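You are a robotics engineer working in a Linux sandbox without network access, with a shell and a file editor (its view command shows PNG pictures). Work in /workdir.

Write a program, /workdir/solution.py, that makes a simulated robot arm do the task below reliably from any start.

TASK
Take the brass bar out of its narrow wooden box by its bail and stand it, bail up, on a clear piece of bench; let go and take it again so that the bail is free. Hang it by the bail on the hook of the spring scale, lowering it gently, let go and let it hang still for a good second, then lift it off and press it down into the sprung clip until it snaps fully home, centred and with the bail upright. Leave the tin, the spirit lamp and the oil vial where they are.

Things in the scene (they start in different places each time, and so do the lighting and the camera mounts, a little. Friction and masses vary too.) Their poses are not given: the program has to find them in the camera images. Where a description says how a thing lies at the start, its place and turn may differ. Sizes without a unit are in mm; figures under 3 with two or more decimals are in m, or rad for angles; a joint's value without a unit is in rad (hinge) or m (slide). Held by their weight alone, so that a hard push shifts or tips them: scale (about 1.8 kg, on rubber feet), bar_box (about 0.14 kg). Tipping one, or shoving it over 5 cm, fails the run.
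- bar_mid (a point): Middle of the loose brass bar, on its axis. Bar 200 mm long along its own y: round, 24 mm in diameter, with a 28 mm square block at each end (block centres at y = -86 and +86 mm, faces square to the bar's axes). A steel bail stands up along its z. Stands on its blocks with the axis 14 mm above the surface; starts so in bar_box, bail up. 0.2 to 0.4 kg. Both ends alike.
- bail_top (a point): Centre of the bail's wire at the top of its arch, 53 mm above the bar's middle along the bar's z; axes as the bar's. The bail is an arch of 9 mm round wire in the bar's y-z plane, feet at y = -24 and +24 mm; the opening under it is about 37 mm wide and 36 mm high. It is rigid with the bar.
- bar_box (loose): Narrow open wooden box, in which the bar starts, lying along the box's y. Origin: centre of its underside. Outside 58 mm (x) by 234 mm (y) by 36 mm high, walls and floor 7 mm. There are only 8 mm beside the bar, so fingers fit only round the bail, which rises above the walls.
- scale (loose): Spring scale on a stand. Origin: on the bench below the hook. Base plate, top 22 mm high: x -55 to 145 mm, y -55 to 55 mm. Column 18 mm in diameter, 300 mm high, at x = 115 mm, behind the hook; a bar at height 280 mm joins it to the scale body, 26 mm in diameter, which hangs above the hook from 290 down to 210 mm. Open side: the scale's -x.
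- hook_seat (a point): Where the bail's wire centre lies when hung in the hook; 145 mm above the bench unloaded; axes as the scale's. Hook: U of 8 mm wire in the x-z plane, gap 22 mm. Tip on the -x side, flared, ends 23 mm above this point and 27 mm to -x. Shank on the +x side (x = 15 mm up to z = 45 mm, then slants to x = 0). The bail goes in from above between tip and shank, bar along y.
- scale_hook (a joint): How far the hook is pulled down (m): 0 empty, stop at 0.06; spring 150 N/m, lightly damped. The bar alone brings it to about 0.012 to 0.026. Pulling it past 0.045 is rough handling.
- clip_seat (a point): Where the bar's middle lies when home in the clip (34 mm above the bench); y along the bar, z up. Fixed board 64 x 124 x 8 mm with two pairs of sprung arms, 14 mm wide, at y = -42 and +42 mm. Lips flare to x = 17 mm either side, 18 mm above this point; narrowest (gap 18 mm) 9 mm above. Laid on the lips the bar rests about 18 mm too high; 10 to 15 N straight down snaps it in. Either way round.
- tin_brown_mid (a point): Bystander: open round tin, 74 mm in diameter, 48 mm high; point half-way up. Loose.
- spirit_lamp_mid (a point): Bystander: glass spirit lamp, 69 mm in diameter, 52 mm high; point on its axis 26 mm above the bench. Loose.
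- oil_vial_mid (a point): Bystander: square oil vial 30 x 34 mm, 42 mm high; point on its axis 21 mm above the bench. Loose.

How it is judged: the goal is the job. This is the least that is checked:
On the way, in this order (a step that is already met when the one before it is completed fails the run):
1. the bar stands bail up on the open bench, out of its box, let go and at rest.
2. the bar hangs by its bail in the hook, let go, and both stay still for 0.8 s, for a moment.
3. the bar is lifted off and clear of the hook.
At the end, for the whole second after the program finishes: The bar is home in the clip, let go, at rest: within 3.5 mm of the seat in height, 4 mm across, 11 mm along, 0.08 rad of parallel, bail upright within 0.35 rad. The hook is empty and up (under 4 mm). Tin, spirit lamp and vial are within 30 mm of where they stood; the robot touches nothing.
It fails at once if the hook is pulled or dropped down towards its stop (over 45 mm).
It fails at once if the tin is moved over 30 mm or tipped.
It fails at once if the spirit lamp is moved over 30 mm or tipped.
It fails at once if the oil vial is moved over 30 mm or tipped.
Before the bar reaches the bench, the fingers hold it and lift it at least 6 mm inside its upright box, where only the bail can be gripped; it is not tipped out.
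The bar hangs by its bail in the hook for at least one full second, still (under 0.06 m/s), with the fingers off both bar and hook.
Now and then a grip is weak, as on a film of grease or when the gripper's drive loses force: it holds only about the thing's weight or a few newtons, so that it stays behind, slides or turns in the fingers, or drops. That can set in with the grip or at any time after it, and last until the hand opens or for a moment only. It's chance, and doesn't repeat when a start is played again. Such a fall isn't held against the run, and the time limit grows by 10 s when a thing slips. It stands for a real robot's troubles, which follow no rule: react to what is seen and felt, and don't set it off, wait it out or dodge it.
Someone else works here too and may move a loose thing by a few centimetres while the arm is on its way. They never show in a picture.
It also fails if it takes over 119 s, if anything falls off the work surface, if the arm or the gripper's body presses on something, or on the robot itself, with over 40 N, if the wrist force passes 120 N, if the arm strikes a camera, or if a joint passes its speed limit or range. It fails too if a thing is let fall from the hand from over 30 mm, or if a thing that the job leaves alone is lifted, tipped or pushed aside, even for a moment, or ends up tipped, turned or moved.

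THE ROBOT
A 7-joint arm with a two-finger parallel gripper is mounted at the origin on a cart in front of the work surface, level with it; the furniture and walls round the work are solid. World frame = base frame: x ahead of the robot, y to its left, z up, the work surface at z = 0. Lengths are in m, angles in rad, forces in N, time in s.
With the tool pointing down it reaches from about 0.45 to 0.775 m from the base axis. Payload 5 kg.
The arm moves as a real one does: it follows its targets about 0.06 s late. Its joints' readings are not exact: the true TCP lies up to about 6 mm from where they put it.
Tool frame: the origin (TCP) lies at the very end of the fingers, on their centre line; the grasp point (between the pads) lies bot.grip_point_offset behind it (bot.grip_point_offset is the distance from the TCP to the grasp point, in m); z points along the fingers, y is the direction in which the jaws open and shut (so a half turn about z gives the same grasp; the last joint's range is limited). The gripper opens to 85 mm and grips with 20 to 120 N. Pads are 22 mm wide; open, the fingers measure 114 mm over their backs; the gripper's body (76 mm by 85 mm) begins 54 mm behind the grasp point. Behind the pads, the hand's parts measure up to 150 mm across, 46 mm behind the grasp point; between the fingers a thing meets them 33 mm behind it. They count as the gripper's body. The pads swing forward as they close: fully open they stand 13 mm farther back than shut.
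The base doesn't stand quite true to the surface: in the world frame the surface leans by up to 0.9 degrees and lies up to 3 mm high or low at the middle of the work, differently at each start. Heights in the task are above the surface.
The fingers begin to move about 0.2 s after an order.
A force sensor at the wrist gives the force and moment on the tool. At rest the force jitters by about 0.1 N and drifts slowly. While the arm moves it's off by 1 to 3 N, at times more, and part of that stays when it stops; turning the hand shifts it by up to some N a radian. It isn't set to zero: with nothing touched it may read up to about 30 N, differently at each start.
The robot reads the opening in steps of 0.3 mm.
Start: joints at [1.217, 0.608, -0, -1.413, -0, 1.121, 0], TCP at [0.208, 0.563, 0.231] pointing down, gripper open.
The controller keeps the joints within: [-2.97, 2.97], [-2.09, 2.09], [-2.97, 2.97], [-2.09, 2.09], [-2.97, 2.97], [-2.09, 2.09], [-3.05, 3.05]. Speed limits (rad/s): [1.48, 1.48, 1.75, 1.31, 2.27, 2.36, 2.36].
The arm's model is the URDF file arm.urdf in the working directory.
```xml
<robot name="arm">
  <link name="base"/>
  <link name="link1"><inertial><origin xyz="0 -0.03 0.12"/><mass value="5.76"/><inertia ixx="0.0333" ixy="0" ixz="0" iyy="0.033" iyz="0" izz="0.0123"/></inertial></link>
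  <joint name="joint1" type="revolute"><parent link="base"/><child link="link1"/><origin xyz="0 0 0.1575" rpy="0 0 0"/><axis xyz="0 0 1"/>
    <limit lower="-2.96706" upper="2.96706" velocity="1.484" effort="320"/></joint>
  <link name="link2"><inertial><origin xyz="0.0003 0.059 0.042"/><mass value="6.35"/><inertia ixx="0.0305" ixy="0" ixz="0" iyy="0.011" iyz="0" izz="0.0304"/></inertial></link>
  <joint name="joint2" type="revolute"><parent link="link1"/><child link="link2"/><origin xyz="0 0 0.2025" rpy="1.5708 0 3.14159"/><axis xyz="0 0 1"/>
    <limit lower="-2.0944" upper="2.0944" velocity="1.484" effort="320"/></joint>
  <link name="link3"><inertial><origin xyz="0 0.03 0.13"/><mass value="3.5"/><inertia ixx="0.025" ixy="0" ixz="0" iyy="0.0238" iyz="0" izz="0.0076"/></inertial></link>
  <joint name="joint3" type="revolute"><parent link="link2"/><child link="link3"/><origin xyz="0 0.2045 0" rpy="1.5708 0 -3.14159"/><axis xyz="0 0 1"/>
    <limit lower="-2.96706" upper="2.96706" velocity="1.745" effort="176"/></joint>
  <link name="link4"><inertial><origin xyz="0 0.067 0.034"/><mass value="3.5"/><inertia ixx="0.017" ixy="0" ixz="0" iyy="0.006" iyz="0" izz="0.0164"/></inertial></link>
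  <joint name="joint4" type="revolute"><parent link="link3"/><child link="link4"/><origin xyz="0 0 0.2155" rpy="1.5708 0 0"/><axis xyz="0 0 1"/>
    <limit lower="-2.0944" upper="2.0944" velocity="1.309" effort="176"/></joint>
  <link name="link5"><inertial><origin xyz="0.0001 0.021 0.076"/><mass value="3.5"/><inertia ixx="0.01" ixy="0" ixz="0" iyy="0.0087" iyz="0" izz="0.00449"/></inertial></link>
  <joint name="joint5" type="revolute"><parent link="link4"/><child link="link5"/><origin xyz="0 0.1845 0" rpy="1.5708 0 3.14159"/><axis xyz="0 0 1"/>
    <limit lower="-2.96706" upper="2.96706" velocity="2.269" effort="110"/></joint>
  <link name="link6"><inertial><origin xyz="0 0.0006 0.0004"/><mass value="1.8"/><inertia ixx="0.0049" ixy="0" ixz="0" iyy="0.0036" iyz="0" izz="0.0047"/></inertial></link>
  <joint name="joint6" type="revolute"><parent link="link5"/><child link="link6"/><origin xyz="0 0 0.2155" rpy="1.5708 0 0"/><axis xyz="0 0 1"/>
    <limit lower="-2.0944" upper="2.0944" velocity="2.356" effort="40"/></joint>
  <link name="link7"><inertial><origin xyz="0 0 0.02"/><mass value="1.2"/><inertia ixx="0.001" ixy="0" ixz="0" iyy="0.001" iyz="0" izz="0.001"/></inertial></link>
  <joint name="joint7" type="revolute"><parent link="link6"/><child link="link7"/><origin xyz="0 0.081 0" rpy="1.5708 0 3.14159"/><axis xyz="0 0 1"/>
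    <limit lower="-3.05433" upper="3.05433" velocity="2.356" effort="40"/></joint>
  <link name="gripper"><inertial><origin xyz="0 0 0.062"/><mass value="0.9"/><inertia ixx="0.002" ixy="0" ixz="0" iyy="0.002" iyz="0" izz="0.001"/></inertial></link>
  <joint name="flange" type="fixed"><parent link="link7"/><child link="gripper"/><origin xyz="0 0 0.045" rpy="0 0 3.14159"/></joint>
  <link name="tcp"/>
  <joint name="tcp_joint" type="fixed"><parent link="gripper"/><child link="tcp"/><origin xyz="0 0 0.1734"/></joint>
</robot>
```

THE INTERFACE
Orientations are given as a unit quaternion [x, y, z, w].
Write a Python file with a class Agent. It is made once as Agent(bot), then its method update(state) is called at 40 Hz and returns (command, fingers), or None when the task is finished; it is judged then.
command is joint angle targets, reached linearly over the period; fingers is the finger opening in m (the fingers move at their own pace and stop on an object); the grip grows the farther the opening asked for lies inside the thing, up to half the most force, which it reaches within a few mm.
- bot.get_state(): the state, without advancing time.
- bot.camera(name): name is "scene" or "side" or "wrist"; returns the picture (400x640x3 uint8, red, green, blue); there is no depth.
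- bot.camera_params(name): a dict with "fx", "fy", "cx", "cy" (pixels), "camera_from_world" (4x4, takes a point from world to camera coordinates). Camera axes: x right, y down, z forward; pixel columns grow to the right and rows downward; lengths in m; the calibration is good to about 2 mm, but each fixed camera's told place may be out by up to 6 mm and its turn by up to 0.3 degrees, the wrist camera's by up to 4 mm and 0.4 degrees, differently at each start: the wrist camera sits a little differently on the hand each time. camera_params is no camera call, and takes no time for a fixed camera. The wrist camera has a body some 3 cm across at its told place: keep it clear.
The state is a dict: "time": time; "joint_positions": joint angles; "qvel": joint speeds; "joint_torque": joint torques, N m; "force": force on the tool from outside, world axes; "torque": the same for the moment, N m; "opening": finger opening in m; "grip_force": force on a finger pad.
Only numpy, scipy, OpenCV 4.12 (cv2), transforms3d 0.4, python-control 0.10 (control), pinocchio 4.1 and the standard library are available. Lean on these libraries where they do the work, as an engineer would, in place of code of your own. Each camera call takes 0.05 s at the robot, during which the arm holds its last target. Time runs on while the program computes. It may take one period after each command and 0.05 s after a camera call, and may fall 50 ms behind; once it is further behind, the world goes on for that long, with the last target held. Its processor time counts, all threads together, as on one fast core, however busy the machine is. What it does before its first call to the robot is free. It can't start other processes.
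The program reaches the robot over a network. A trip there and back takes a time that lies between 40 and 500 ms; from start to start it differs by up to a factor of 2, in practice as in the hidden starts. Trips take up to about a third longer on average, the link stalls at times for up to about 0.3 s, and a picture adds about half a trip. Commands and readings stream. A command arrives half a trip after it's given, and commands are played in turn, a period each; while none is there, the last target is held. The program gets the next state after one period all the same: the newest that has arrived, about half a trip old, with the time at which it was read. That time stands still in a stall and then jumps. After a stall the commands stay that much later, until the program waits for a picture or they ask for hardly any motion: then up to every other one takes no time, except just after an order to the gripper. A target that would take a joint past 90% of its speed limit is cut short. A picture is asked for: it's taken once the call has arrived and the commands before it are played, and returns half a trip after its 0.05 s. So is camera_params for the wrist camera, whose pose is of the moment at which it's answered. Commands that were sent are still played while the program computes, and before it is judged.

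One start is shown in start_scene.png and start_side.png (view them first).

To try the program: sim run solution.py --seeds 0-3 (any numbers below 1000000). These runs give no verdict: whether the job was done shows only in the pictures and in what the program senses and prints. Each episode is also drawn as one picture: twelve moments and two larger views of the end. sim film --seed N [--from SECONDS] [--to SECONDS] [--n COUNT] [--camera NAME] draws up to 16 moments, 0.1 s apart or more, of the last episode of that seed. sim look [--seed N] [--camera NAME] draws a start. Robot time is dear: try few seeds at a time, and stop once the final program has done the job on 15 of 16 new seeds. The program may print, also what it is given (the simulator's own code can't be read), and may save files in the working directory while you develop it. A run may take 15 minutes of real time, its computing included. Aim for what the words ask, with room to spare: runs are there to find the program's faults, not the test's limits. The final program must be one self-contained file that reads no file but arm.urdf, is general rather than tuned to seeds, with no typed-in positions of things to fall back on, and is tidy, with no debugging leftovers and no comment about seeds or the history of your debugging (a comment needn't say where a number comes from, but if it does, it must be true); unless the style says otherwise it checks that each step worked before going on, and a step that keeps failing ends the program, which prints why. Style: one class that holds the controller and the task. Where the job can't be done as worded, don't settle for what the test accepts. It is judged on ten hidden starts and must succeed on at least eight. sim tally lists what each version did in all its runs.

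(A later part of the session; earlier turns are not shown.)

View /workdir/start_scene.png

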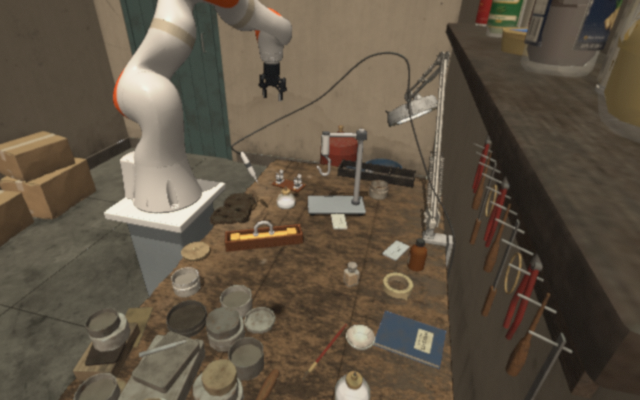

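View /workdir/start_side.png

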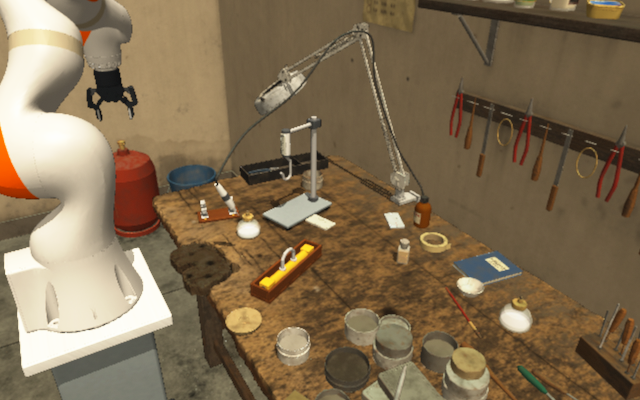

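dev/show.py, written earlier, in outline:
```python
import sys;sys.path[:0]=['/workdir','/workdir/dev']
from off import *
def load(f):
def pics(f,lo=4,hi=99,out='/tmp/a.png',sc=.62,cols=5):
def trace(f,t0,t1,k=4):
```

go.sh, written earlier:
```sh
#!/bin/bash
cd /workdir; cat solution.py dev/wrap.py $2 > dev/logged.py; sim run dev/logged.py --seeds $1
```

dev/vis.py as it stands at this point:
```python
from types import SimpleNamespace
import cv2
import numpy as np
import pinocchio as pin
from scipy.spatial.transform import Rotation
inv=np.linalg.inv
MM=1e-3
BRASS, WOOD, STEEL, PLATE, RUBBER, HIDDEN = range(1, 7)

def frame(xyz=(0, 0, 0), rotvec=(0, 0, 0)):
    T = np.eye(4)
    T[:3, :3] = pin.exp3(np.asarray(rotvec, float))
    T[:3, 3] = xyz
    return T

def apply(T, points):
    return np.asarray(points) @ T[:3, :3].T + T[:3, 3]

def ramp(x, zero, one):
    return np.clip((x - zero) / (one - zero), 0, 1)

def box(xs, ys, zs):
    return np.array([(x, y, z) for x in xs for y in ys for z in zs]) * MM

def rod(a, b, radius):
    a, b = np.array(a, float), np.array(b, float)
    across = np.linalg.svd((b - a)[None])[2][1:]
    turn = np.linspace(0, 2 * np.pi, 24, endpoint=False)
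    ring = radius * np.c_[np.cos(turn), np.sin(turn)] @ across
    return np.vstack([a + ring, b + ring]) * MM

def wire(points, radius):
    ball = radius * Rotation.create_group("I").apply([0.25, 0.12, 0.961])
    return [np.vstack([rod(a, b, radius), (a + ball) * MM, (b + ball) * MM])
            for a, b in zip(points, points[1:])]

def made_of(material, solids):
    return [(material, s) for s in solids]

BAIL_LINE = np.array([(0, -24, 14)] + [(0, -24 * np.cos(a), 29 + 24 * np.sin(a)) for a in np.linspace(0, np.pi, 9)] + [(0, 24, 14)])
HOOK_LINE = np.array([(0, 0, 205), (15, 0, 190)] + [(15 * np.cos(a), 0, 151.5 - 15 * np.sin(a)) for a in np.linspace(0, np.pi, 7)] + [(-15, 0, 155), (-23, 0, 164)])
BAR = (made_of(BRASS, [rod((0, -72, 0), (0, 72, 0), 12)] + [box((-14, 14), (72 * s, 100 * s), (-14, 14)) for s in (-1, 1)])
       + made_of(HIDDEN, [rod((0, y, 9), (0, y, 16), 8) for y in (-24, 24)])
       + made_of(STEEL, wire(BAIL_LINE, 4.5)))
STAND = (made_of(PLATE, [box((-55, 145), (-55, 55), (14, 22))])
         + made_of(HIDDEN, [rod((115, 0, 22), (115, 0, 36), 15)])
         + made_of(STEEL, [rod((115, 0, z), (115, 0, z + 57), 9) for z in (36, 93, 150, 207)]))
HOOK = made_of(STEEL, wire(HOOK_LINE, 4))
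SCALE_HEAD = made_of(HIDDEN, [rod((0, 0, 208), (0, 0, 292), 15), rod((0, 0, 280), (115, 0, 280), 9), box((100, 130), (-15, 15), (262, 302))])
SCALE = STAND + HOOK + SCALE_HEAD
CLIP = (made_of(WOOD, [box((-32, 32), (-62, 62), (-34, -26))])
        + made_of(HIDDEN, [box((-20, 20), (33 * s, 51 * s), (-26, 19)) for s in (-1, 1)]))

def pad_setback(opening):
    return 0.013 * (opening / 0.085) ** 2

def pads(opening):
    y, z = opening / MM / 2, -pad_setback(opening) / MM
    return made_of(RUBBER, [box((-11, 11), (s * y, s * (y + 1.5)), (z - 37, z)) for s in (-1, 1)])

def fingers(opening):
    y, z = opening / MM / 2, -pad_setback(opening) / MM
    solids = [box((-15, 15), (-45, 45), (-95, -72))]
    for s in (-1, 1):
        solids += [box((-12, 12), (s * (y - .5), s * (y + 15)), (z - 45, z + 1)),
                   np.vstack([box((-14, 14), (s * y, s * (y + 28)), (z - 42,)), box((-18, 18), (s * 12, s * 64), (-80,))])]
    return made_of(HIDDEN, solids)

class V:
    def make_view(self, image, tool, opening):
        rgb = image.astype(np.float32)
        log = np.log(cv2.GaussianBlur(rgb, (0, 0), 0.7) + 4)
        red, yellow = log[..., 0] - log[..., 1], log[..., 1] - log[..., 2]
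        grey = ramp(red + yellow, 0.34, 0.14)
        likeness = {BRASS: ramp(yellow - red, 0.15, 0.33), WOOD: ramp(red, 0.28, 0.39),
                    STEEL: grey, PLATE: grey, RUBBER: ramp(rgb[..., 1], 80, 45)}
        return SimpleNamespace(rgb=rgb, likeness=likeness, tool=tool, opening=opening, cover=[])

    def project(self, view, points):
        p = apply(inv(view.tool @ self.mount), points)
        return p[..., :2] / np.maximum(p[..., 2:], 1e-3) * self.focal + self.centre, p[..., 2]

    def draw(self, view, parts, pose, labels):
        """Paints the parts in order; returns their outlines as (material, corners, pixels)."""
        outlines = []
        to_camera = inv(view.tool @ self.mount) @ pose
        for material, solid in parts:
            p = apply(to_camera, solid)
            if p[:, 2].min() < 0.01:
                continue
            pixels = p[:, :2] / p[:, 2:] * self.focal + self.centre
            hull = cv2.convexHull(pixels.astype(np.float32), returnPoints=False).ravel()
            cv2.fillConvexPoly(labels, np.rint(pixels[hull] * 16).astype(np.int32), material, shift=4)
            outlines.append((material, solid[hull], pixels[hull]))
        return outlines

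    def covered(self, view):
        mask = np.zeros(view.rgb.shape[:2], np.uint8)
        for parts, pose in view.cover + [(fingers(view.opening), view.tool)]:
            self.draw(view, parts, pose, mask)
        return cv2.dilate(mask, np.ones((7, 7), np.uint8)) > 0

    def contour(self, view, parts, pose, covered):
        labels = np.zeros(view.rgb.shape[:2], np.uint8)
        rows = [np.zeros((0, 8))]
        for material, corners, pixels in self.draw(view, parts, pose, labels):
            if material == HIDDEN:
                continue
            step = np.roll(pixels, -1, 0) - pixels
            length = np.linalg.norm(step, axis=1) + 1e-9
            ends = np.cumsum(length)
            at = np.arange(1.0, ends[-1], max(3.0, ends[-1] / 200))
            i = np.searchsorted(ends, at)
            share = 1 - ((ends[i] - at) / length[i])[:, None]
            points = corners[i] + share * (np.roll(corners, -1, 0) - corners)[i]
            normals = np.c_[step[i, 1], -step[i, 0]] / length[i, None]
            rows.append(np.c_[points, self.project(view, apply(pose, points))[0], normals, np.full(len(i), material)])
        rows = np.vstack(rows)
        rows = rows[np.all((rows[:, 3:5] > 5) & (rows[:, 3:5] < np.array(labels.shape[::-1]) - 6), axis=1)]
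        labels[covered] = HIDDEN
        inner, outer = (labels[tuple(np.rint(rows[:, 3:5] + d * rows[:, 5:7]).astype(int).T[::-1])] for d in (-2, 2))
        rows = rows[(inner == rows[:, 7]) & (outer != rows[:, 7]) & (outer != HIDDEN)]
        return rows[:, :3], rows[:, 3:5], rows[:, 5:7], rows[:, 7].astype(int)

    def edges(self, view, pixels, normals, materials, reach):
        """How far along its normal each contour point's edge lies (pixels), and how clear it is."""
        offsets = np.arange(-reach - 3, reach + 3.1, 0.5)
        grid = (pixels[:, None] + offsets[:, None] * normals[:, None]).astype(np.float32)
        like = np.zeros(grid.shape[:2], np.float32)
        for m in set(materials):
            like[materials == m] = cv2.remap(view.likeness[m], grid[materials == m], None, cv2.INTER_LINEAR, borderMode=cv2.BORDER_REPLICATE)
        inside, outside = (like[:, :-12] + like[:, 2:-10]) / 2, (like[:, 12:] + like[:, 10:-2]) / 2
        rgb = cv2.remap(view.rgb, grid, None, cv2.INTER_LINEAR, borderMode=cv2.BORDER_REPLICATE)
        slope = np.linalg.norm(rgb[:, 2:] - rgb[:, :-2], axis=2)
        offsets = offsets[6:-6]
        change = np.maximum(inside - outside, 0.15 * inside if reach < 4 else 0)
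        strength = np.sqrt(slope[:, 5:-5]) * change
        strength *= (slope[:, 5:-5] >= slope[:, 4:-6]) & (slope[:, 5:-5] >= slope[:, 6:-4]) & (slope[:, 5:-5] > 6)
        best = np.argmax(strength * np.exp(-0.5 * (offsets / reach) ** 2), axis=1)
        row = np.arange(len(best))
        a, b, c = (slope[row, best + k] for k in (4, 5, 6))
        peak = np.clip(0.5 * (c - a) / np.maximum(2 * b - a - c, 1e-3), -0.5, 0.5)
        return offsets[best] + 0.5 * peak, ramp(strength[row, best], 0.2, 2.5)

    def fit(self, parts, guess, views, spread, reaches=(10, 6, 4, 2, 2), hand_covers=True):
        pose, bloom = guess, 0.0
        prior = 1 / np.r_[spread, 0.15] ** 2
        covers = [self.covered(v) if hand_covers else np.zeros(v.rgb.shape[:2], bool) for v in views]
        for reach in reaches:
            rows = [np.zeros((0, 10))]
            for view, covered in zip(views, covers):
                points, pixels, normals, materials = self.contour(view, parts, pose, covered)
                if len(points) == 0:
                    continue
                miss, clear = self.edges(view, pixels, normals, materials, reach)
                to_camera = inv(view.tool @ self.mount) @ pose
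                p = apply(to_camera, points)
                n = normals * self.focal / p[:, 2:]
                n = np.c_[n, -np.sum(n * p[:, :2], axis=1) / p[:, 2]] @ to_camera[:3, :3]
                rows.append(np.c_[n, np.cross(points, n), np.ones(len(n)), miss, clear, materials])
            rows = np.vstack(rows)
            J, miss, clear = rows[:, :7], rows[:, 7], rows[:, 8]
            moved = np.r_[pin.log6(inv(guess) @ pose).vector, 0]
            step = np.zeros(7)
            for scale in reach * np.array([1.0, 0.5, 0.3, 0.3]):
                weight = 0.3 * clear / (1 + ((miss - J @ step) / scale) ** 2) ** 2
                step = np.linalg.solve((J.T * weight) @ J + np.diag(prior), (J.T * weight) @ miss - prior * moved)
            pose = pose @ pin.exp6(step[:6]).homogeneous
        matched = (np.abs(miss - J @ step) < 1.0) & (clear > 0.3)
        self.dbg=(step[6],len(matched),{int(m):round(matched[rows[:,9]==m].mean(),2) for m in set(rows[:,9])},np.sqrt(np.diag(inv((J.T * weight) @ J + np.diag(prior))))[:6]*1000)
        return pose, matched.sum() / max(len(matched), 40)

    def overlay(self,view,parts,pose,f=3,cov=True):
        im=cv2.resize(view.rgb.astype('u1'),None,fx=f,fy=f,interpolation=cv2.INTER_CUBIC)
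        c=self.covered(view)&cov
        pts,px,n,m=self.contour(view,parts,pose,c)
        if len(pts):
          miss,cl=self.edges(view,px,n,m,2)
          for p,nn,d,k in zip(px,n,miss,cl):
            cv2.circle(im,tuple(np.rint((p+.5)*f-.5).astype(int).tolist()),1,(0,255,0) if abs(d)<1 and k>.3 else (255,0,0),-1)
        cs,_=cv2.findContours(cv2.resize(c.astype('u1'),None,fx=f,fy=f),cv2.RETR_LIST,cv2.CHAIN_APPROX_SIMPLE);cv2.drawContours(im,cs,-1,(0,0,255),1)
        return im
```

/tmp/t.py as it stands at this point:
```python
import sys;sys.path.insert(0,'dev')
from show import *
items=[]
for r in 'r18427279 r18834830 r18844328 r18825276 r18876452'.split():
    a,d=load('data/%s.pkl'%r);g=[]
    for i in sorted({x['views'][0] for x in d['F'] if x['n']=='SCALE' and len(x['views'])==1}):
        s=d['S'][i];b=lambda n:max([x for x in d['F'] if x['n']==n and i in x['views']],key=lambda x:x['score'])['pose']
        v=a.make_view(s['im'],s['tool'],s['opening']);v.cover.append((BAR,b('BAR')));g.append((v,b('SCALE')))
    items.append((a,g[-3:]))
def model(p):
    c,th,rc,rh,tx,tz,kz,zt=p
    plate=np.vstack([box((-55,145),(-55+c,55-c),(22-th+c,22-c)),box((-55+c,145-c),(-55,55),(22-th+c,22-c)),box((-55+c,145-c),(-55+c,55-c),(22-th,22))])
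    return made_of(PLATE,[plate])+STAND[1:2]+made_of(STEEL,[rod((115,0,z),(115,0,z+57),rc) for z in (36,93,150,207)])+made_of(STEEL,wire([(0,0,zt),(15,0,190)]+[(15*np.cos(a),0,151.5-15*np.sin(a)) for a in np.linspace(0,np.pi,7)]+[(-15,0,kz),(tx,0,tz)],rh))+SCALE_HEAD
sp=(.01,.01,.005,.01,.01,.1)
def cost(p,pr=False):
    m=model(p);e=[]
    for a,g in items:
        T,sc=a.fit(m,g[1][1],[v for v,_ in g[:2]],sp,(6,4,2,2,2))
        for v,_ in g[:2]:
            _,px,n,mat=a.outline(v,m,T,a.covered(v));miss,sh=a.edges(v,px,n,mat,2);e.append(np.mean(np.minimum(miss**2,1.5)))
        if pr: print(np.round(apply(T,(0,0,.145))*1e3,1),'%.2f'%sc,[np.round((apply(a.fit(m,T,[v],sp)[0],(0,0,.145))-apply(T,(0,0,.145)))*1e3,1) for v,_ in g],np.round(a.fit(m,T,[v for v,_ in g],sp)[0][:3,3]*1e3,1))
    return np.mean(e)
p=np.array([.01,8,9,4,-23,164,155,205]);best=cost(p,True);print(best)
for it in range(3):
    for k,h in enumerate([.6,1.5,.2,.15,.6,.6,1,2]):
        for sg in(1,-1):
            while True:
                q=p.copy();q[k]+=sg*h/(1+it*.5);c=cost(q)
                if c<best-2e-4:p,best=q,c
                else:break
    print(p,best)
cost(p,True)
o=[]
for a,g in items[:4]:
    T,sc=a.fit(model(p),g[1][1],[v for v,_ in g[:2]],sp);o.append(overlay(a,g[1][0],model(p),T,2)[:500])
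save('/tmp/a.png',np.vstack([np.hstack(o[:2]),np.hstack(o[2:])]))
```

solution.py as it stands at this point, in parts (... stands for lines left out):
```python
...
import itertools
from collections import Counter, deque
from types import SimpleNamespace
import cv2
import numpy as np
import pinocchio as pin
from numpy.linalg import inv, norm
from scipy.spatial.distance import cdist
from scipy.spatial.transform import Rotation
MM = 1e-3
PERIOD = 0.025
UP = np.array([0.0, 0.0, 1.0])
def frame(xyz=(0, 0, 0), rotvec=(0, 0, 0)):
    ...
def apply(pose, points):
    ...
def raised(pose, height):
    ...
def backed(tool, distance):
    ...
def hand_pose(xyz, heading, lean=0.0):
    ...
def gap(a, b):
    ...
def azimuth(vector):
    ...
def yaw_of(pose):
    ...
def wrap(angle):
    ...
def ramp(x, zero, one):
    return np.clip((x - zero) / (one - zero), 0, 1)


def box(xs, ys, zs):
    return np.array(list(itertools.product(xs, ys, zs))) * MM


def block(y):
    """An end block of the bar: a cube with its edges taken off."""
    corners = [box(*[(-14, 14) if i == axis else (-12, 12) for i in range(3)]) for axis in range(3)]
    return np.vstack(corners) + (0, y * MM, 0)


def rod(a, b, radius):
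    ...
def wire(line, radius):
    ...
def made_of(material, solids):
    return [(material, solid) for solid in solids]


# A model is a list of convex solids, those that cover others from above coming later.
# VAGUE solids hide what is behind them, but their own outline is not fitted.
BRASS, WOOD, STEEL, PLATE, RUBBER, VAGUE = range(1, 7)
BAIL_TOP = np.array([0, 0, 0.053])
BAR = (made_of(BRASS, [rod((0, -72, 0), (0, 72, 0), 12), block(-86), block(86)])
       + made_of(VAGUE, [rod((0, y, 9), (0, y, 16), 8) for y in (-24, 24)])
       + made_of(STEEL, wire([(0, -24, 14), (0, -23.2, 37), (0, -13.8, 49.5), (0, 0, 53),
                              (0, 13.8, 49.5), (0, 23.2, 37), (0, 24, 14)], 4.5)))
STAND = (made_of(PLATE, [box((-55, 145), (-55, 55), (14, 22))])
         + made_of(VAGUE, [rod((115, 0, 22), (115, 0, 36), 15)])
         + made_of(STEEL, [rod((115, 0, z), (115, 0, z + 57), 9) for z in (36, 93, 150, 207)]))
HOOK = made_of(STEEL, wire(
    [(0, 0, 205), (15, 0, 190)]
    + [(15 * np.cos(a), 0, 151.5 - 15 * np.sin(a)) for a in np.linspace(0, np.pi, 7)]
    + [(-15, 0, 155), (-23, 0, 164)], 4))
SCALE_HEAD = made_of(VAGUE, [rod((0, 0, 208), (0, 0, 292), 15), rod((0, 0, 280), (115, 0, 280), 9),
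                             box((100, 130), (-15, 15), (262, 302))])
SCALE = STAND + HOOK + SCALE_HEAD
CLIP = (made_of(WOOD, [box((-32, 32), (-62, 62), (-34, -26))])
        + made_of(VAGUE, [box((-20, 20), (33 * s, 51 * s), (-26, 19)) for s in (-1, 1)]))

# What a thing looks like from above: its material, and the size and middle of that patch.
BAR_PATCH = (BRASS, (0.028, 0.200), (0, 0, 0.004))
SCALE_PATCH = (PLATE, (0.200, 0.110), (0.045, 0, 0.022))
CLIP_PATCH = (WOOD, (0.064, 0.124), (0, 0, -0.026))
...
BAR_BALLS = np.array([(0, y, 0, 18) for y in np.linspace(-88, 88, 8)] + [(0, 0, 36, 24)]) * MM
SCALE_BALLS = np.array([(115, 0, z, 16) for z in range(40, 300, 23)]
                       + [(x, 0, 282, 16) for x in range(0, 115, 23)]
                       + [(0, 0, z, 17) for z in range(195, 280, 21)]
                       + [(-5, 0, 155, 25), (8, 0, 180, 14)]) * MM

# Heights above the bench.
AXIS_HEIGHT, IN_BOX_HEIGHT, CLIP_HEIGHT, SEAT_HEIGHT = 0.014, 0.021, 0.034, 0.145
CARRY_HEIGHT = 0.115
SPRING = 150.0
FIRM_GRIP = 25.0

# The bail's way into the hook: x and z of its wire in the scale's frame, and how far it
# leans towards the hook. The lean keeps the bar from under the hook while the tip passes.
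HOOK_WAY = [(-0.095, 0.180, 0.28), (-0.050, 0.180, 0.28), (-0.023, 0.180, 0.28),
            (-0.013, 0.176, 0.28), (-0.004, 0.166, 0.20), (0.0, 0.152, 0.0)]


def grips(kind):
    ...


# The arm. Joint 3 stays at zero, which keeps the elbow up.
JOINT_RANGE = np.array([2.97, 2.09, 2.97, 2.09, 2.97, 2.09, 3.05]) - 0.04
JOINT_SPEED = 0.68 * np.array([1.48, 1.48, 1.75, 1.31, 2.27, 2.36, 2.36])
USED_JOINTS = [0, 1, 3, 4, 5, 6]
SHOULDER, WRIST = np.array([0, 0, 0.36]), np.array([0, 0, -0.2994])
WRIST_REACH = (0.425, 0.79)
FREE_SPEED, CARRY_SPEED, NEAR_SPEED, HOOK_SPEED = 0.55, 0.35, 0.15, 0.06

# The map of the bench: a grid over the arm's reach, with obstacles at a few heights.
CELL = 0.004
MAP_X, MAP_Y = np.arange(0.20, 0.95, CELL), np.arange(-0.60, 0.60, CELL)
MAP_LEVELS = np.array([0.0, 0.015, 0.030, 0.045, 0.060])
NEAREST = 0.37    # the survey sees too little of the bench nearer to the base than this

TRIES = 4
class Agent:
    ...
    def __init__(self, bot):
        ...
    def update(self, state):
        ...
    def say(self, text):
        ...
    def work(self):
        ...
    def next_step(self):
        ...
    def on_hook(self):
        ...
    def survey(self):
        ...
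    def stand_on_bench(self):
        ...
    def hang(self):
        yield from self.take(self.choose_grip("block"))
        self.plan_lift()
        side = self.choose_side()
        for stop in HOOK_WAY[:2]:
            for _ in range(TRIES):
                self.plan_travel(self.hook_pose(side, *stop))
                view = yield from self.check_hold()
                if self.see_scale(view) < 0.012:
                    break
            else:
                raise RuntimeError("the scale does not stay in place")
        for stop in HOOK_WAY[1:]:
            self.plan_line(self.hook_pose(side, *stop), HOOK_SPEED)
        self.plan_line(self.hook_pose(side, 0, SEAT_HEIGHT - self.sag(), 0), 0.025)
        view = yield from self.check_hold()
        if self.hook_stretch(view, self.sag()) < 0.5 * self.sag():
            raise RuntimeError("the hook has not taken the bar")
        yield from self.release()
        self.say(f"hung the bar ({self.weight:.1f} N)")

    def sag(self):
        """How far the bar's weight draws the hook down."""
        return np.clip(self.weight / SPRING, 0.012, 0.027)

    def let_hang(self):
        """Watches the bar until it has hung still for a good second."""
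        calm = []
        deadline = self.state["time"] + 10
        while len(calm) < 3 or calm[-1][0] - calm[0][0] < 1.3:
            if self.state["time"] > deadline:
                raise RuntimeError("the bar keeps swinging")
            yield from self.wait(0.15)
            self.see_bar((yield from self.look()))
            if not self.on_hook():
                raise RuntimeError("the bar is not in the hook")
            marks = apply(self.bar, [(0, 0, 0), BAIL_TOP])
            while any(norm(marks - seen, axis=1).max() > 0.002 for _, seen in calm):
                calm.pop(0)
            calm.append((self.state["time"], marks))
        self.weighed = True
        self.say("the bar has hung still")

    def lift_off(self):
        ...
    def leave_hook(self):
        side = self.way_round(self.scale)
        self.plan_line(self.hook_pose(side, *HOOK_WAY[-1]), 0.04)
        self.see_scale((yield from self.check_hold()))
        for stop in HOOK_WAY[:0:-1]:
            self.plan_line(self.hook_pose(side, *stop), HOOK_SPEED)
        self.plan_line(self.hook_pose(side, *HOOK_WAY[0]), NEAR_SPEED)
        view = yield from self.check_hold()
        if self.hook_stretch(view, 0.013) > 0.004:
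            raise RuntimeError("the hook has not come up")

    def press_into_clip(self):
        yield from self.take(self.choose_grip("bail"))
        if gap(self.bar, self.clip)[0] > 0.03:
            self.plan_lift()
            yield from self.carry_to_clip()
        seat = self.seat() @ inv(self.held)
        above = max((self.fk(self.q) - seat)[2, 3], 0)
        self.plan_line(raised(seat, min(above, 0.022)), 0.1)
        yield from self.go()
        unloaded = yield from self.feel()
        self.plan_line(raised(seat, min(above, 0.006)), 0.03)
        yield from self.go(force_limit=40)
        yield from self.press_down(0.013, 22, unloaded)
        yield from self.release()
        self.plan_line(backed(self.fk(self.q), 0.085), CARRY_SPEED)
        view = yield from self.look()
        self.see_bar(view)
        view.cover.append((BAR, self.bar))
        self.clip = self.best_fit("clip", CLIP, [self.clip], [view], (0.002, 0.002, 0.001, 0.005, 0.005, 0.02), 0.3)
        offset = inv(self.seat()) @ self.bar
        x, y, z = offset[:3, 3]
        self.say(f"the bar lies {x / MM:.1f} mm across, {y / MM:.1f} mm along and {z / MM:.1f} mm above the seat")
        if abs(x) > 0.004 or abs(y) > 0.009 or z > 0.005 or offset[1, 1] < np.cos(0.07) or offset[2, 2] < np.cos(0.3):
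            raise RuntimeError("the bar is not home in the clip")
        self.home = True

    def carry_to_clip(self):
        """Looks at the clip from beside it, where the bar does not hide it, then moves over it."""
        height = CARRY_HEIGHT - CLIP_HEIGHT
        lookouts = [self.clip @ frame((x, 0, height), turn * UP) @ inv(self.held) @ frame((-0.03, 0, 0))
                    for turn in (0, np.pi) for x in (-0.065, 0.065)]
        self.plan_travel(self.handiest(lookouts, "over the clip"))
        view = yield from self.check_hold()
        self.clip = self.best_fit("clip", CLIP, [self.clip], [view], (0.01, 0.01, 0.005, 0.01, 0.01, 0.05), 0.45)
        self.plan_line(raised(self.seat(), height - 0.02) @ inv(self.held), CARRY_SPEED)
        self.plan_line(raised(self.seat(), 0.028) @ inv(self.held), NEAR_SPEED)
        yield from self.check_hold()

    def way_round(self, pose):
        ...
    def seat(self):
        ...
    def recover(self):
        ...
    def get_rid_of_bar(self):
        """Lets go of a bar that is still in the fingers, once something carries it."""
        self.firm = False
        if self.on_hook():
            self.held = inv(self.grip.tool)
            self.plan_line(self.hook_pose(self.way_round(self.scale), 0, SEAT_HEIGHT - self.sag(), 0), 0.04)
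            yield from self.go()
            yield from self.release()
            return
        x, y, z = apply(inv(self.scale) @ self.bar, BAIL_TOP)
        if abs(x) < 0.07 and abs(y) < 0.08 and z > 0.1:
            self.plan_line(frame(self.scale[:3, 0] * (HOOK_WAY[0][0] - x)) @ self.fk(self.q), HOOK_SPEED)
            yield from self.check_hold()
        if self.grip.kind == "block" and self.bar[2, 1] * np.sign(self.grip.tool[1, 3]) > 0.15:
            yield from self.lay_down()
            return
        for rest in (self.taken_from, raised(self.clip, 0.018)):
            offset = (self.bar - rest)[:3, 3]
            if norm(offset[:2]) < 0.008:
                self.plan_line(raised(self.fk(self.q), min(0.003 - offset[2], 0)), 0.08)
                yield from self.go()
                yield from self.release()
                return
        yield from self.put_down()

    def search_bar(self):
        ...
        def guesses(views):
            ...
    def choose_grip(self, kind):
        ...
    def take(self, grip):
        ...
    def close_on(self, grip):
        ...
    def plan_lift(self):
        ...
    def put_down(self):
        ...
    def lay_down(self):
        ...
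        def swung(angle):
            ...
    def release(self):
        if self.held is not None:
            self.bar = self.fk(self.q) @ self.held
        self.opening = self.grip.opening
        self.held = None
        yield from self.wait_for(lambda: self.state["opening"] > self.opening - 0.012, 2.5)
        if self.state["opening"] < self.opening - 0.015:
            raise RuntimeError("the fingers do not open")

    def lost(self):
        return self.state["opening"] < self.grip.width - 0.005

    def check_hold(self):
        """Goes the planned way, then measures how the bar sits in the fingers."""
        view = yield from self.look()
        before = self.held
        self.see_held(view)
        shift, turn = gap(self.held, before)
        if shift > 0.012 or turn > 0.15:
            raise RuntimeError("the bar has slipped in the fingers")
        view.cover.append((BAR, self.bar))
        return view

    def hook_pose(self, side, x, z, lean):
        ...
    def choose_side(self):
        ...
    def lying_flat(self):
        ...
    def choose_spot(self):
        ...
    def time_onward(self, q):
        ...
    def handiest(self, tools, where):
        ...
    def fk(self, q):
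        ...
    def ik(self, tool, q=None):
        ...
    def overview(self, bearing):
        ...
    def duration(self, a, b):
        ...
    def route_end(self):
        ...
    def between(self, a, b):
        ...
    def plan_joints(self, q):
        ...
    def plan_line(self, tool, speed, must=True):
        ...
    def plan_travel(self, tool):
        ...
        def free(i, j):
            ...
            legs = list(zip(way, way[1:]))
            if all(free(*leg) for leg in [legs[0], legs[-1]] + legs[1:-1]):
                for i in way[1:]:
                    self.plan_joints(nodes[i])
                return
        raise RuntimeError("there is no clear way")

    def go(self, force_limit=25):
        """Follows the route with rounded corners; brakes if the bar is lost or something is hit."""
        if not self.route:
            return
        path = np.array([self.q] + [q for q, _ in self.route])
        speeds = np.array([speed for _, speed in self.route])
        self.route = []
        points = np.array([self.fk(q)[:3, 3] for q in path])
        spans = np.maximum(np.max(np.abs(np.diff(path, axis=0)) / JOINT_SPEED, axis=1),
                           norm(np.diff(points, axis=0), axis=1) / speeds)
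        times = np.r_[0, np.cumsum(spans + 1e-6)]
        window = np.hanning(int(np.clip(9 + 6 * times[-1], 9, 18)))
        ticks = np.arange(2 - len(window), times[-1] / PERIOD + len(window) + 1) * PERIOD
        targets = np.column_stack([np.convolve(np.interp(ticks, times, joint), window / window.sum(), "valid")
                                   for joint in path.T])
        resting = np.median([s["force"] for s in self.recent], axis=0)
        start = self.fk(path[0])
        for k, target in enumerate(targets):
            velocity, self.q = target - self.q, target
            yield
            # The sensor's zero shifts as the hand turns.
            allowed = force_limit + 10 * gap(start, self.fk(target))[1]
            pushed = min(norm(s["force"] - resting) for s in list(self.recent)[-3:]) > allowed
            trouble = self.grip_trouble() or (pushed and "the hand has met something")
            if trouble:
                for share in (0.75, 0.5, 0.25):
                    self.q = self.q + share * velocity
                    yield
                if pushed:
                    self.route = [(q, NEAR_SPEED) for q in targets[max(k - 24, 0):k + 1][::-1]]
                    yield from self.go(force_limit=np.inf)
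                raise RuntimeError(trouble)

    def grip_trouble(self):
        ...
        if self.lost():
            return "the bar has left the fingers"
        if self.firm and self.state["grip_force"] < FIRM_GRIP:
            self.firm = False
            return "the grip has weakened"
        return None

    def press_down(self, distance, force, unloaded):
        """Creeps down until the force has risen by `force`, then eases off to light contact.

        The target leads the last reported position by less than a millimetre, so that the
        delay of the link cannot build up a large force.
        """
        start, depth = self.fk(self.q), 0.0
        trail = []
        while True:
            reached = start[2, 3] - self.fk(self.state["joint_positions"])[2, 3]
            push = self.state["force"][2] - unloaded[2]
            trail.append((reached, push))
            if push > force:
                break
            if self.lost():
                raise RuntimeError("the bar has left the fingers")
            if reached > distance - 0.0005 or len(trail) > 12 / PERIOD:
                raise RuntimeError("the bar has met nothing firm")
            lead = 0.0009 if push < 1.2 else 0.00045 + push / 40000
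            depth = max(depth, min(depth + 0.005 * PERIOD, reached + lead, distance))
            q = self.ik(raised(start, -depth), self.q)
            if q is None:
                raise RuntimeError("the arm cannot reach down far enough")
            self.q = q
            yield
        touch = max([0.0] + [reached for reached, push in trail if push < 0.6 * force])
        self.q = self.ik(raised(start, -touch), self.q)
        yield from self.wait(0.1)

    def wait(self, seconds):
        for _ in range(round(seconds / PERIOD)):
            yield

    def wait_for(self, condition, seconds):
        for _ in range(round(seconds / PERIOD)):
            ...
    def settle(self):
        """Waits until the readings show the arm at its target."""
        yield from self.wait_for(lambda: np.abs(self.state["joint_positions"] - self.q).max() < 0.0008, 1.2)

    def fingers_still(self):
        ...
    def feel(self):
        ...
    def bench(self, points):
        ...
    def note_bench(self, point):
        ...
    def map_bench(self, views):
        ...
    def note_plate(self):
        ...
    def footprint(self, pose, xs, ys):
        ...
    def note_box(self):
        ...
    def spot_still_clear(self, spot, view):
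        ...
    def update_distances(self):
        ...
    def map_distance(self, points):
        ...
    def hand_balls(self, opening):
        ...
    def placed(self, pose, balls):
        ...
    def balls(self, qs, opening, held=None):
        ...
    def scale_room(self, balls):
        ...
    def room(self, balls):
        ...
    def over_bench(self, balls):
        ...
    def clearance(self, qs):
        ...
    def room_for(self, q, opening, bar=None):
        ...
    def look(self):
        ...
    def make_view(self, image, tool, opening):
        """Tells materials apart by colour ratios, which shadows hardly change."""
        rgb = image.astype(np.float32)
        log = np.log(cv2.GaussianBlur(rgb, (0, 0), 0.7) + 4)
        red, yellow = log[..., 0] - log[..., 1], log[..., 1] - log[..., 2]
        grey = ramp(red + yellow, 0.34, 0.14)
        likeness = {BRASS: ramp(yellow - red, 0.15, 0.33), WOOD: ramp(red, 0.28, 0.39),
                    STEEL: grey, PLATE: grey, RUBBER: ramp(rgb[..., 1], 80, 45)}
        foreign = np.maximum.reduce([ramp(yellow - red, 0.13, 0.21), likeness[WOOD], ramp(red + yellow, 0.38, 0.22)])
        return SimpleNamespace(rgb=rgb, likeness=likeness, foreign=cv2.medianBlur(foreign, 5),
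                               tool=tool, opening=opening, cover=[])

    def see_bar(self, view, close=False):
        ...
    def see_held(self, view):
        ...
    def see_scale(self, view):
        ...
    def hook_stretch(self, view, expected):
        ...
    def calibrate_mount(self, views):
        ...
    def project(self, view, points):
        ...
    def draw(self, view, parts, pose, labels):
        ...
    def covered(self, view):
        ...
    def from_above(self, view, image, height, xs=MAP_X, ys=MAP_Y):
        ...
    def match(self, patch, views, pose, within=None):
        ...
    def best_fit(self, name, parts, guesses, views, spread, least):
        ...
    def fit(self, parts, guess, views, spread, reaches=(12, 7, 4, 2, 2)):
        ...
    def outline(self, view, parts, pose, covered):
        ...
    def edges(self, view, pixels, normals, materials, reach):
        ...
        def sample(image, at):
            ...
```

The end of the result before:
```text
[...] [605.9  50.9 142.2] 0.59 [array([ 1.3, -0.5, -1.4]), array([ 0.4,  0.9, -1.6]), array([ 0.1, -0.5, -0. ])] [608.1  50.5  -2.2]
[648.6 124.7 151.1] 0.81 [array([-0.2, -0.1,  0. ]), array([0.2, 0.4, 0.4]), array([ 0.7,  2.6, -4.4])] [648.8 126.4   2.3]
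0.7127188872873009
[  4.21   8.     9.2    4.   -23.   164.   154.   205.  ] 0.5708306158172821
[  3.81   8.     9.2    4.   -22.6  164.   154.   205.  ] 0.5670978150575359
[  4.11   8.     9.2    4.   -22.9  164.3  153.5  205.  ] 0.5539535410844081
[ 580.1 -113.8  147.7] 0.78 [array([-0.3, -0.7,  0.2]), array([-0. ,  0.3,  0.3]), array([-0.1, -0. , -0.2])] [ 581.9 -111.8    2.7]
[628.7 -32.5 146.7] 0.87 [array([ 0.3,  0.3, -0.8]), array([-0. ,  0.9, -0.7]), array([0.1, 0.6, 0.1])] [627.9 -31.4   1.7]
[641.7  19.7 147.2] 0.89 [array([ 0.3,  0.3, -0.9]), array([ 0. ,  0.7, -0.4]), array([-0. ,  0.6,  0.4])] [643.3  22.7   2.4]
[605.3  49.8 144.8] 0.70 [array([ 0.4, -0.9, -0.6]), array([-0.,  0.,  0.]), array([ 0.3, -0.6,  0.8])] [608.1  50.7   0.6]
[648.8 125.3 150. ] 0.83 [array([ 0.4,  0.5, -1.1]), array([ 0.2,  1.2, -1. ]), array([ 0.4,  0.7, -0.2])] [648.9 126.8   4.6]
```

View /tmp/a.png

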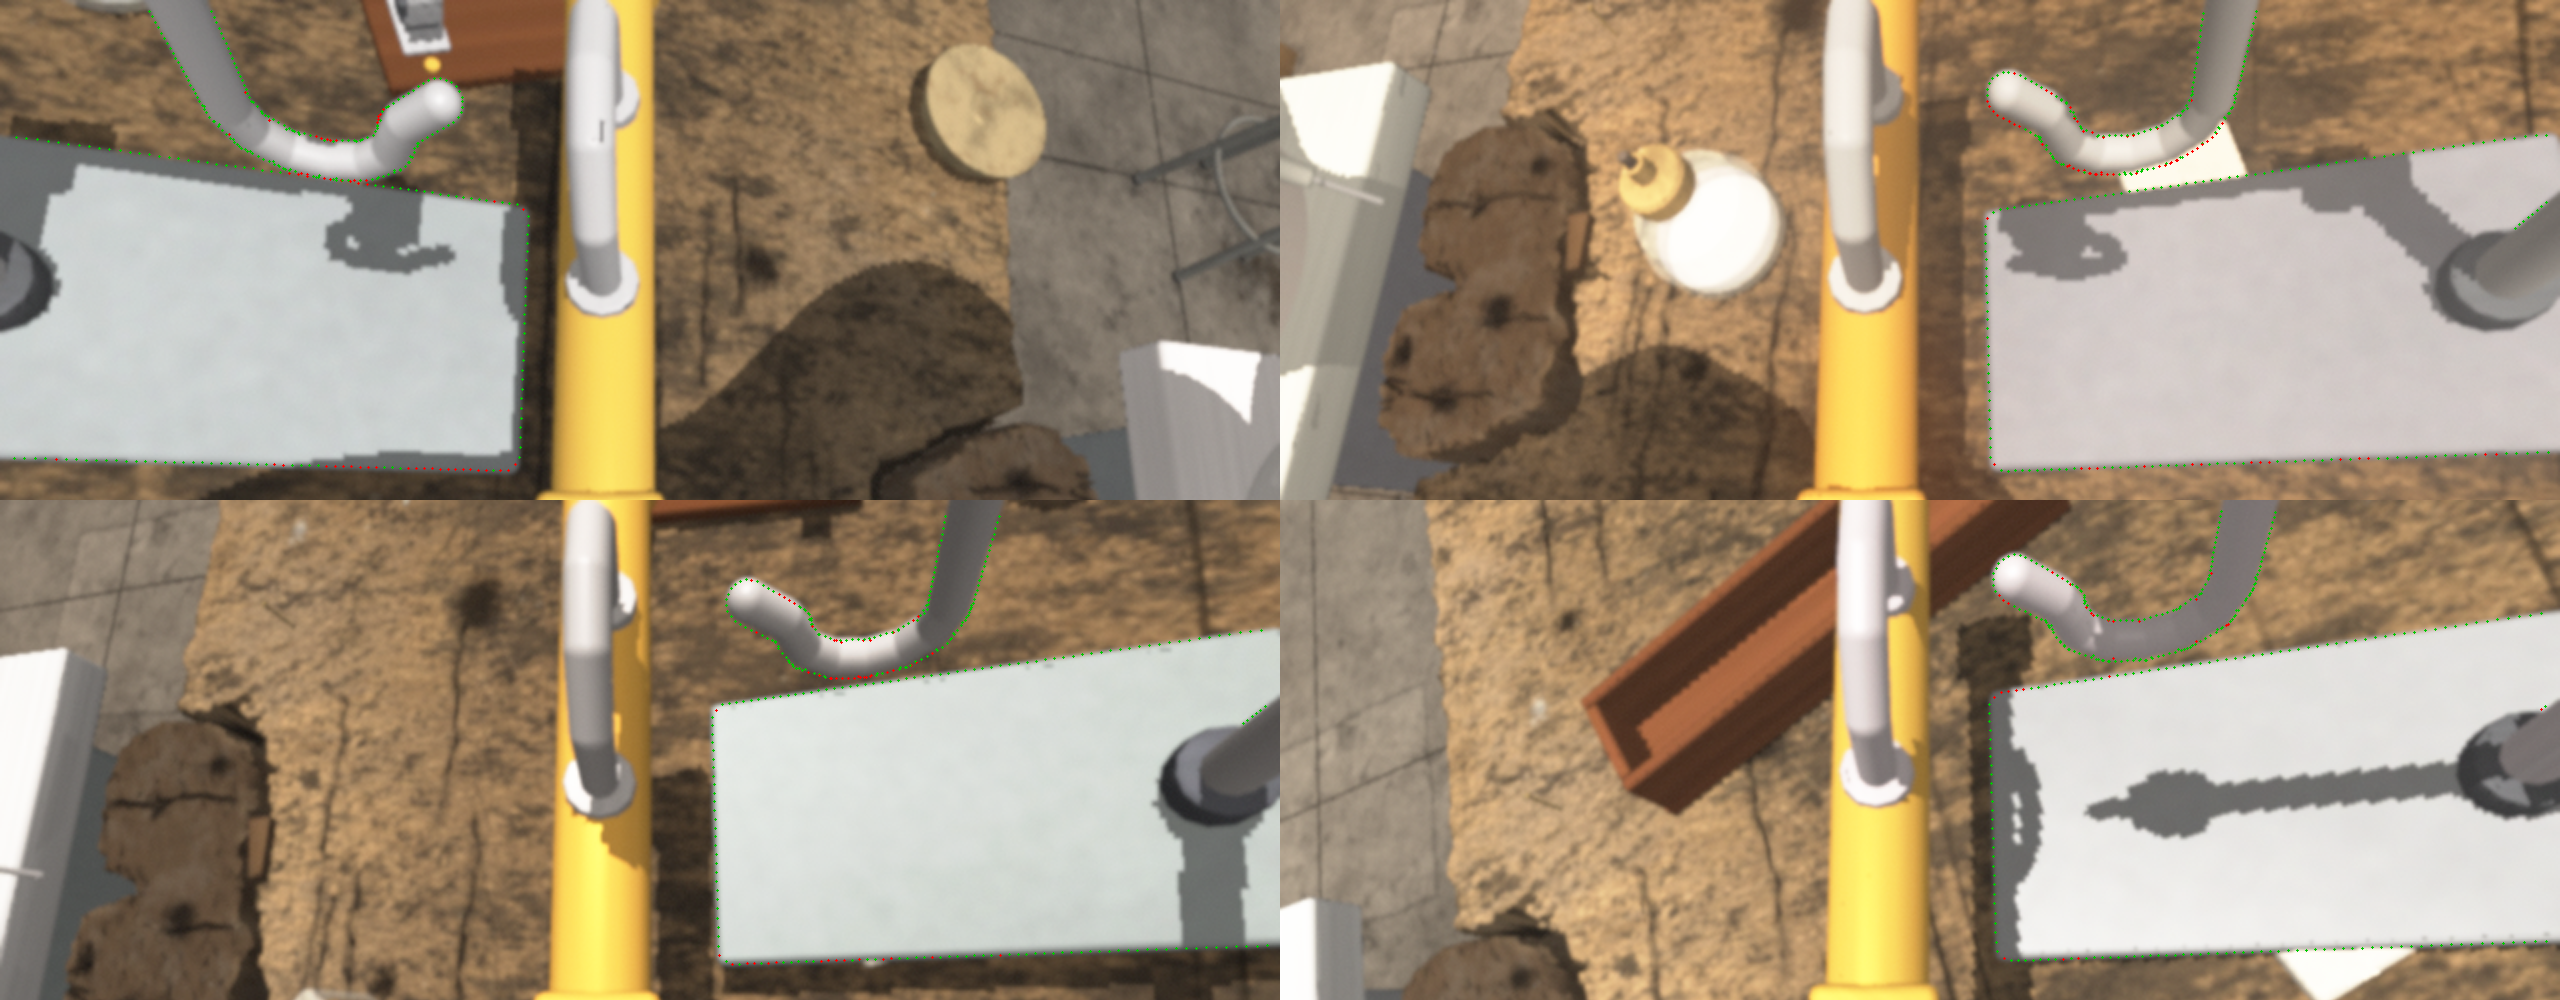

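```bash
cd /workdir; cat > dev/ed.py <<'E'
s=open('/workdir/solution.py').read()
def rep(a,b):
    global s
    assert s.count(a)>=1,a
    s=s.replace(a,b)
def between(a,b,new):
    global s
    i=s.index(a);j=s.index(b,i);s=s[:i]+new+s[j:]
def done(): open('/workdir/solution.py','w').write(s)
E
cat > /tmp/e.py <<'E'
import sys;sys.path.insert(0,'dev')
from ed import *
between("def block(y):","def rod(",'''def bevelled(sides, bevel):
    """A box, given by its (low, high) sides, with its edges taken off."""
    return np.vstack([box(*[(low, high) if i == axis else (low + bevel, high - bevel)
                            for i, (low, high) in enumerate(sides)]) for axis in range(3)])


''')
rep("[rod((0, -72, 0), (0, 72, 0), 12), block(-86), block(86)])","[rod((0, -72, 0), (0, 72, 0), 12)]\n               + [bevelled([(-14, 14), (y - 14, y + 14), (-14, 14)], 2) for y in (-86, 86)])")
rep("box((-55, 145), (-55, 55), (14, 22))","bevelled([(-55, 145), (-55, 55), (14, 22)], 4)")
rep("(-15, 0, 155), (-23","(-15, 0, 154), (-23")
rep("box((-32, 32), (-62, 62), (-34, -26))","bevelled([(-32, 32), (-62, 62), (-34, -26)], 2)")
rep("ramp(yellow - red, 0.13, 0.21)","ramp(yellow - red, 0.15, 0.23)")
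between('''        for stop in HOOK_WAY[1:]:
            self.plan_line(self.hook_pose(side, *stop), HOOK_SPEED)''','''    def sag(self''','''        for stop in HOOK_WAY[1:]:
            self.plan_line(self.hook_pose(side, *stop), HOOK_SPEED)
        yield from self.check_hold(GENTLE)
        loaded = yield from self.feel()
        self.plan_line(self.hook_pose(side, 0, SEAT_HEIGHT - self.sag() + 0.003, 0), 0.025)
        view = yield from self.check_hold(GENTLE)
        if self.hook_stretch(view, self.sag()) < 0.4 * self.sag():
            raise RuntimeError("the hook has not taken the bar")
        # Let go only when the spring carries the whole weight, so that the bar does not bounce.
        still_carried = self.weight - ((yield from self.feel()) - loaded)[2]
        self.plan_line(raised(self.fk(self.q), -np.clip(still_carried / SPRING, -0.003, 0.007)), 0.025)
        yield from self.go()
        yield from self.release()
        self.say(f"hung the bar ({self.weight:.1f} N)")

''')
rep("max() > 0.002 for _, seen","max() > 0.003 for _, seen")
rep('''        self.see_scale((yield from self.check_hold()))
        for stop in HOOK_WAY[:0:-1]:
            self.plan_line(self.hook_pose(side, *stop), HOOK_SPEED)
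        self.plan_line(self.hook_pose(side, *HOOK_WAY[0]), NEAR_SPEED)
        view = yield from self.check_hold()
''','''        self.see_scale((yield from self.check_hold()))
        for stop in HOOK_WAY[:0:-1]:
            self.plan_line(self.hook_pose(side, *stop), HOOK_SPEED)
        yield from self.go(GENTLE)
        self.plan_line(self.hook_pose(side, *HOOK_WAY[0]), NEAR_SPEED)
        view = yield from self.check_hold()
''')
rep("FIRM_GRIP = 25.0\n","\n# Forces: the least of a firm grip, and the most the hand may meet on a free or a delicate move.\nFIRM_GRIP, BUMP, GENTLE = 25.0, 22.0, 6.0\n")
rep("def go(self, force_limit=25)","def go(self, force_limit=BUMP)")
rep('''    def check_hold(self):''','''    def check_hold(self, force_limit=BUMP):''')
rep('''        view = yield from self.look()
        before = self.held''','''        yield from self.go(force_limit)
        view = yield from self.look()
        before = self.held''')
between('''        if gap(self.bar, self.clip)[0] > 0.03:''','''        offset = inv(self.seat())''','''        if gap(self.bar, self.clip)[0] > 0.03:
            self.plan_lift()
            yield from self.carry_to_clip()
            unloaded = yield from self.feel()
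            yield from self.press_down(0.02, 3, unloaded, lead=0.002)
            self.clip = raised(self.clip, self.bar[2, 3] - LIPS_HEIGHT - self.clip[2, 3])
            self.plan_line(raised(self.seat(), 0.005) @ inv(self.held), 0.03)
        else:
            unloaded = yield from self.feel()
            self.plan_line(raised(self.seat(), self.bar[2, 3] - self.clip[2, 3]) @ inv(self.held), 0.03)
        yield from self.go(force_limit=35)
        yield from self.press_down(self.bar[2, 3] - self.clip[2, 3] + 0.008, 24, unloaded)
        yield from self.release()
        self.plan_line(backed(self.fk(self.q), 0.085), CARRY_SPEED)
        view = yield from self.look()
        self.see_bar(view)
        view.cover.append((BAR, self.bar))
        self.clip = self.best_fit("clip", CLIP, [self.clip], [view], (0.002, 0.002, 0.0002, 0.005, 0.005, 0.02), 0.3)
''')
rep("z > 0.005 or","z > 0.0035 or")
rep("CARRY_HEIGHT = 0.115\n","CARRY_HEIGHT = 0.115\nLIPS_HEIGHT = 0.018    # of the bar above its seat, when it lies on the clip's lips\n")
rep("raised(self.clip, 0.018)","raised(self.clip, LIPS_HEIGHT)")
rep('''        height = CARRY_HEIGHT - CLIP_HEIGHT
''','''        height = CARRY_HEIGHT - CLIP_HEIGHT
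        self.clip = raised(self.clip, self.bench(self.clip[:3, 3]) + CLIP_HEIGHT - self.clip[2, 3])
''')
rep("for x in (-0.065, 0.065)]","for x in (-0.085, 0.085)]")
rep("(0.01, 0.01, 0.005, 0.01, 0.01, 0.05), 0.45)","(0.01, 0.01, 0.0007, 0.01, 0.01, 0.05), 0.45)")
between("    def press_down(self","    def wait(self",'''    def press_down(self, distance, force, unloaded, lead=0.0009):
        """Creeps down until the force has risen by `force`, then eases off to light contact.

        The target is never more than `lead` ahead of the last reported position, and half
        that once something is felt, so that the delay of the link cannot build up a large force.
        """
        yield from self.settle()
        start, depth = self.fk(self.q), 0.0
        top = self.fk(self.state["joint_positions"])[2, 3]
        trail = []
        while True:
            reached = top - self.fk(self.state["joint_positions"])[2, 3]
            push = self.state["force"][2] - unloaded[2]
            trail.append((reached, push))
            if push > force:
                break
            if self.lost():
                raise RuntimeError("the bar has left the fingers")
            if reached > distance - 0.0005 or len(trail) > 14 / PERIOD:
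                raise RuntimeError("the bar has met nothing firm")
            ahead = lead if push < 1.2 else lead / 2 + push / ARM_STIFFNESS
            depth = max(depth, min(depth + 5 * lead * PERIOD, reached + ahead, distance))
            self.set_height(start, -depth)
            yield
        self.set_height(start, -max([0.0] + [reached for reached, push in trail if push < 0.6 * force]))
        yield from self.wait(0.1)

    def set_height(self, tool, height):
        q = self.ik(raised(tool, height), self.q)
        if q is None:
            raise RuntimeError("the arm cannot reach down far enough")
        self.set_target(q)

    def set_target(self, q):
        self.q = q
        if self.held is not None:
            self.bar = self.fk(q) @ self.held

''')
rep("WRIST_REACH = (0.425, 0.79)\n","WRIST_REACH = (0.425, 0.79)\nARM_STIFFNESS = 35000.0\n")
rep("            velocity, self.q = target - self.q, target\n","            velocity = target - self.q\n            self.set_target(target)\n")
rep("self.q = self.q + share * velocity","self.set_target(self.q + share * velocity)")
rep('''        if self.held is not None:
            self.bar = self.fk(self.q) @ self.held
        self.opening = self.grip.opening''','''        self.opening = self.grip.opening''')
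rep('''        yield from self.wait_for(lambda: np.abs(self.state["joint_positions"] - self.q).max() < 0.0008, 1.2)''',
'''        yield from self.wait_for(lambda: np.abs(self.state["joint_positions"] - self.q).max() < 0.0005, 0.9)''')
done()
E
python /tmp/e.py; cat > /tmp/t.py <<'E'
import sys;sys.path.insert(0,'dev')
from show import *
for r,z in zip('r18427279 r18834830 r18844328 r18825276 r18876452'.split(),(36.3,36.5,36.5,30,39)):
    a,d=load('data/%s.pkl'%r)
    i=sorted({x['views'][0] for x in d['F'] if x['n']=='CLIP' and len(x['views'])==1})[0]
    s=d['S'][i];b=lambda n:max([x for x in d['F'] if x['n']==n and i in x['views']],key=lambda x:x['score'])['pose']
    v=a.make_view(s['im'],s['tool'],s['opening']);v.cover.append((BAR,b('BAR')))
    T,sc=a.fit(CLIP,b('CLIP'),[v],(.01,.01,.01,.01,.01,.05));print(z,T[:3,3]*1e3,sc)
E
python /tmp/t.py; dev/go.sh 4-7
```

```text
36.3 [ 542.6834 -272.6783   36.1549] 0.8737864077669902
36.5 [429.0485 230.1873  36.227 ] 0.9836065573770492
36.5 [586.5067 216.6252  33.9686] 0.9473684210526315
30 [ 497.889  -326.6842   27.6543] 0.9380530973451328
39 [ 549.9391 -300.2247   32.98  ] 0.898989898989899
seed 4: ran (60.35 s, 0.75 s of it while the program computed)
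  peaks (forces smoothed over 0.04 s; joint_speed as a share of its limit): {'wrist_N': 30.92, 'joint_speed': 0.69}
  printed:
       4.8 s  found the bar, the scale and the clip
      16.9 s  stood the bar on the bench
      28.9 s  hung the bar (3.1 N)
      31.1 s  the bar has hung still
      36.6 s  lifted the bar off the hook
      44.0 s  stood the bar on the bench
      58.9 s  the bar lies 0.3 mm across, -0.7 mm along and -2.7 mm above the seat
      58.9 s  done: the bar has been weighed and is home in the clip
    data/r19136432.pkl
seed 5: ran (62.68 s, 0.76 s of it while the program computed)
  peaks (forces smoothed over 0.04 s; joint_speed as a share of its limit): {'wrist_N': 39.81, 'joint_speed': 0.69}
  printed:
       4.7 s  found the bar, the scale and the clip
      16.7 s  stood the bar on the bench
      30.6 s  hung the bar (3.0 N)
      32.8 s  the bar has hung still
      38.2 s  lifted the bar off the hook
      45.8 s  stood the bar on the bench
      61.2 s  the bar lies 0.9 mm across, 0.2 mm along and -2.8 mm above the seat
      61.2 s  done: the bar has been weighed and is home in the clip
    data/r19139271.pkl
seed 6: ran (61.13 s, 0.79 s of it while the program computed)
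  peaks (forces smoothed over 0.04 s; joint_speed as a share of its limit): {'wrist_N': 30.64, 'joint_speed': 0.69}
  printed:
       4.6 s  found the bar, the scale and the clip
      16.6 s  stood the bar on the bench
      30.2 s  hung the bar (2.5 N)
      32.4 s  the bar has hung still
      37.7 s  lifted the bar off the hook
      45.6 s  stood the bar on the bench
      59.6 s  the bar lies -0.7 mm across, -2.4 mm along and -2.6 mm above the seat
      59.6 s  done: the bar has been weighed and is home in the clip
    data/r19134712.pkl
seed 7: ran (60.2 s, 0.95 s of it while the program computed)
  peaks (forces smoothed over 0.04 s; joint_speed as a share of its limit): {'wrist_N': 26.16, 'joint_speed': 0.69}
  printed:
       4.2 s  found the bar, the scale and the clip
       8.7 s  'stand on bench' failed: the grip has weakened
      11.0 s  found the bar again
      20.4 s  stood the bar on the bench
      31.7 s  hung the bar (2.4 N)
      33.5 s  the bar has hung still
      38.5 s  lifted the bar off the hook
      45.2 s  stood the bar on the bench
      58.7 s  the bar lies -0.9 mm across, -1.7 mm along and -1.4 mm above the seat
      58.7 s  done: the bar has been weighed and is home in the clip
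    data/r19134874.pkl
seed 4 drawn, picture: /workdir/pics/film_20_4.png
seed 5 drawn, picture: /workdir/pics/film_20_5.png
seed 6 drawn, picture: /workdir/pics/film_20_6.png
seed 7 drawn, picture: /workdir/pics/film_20_7.png
4 run
```

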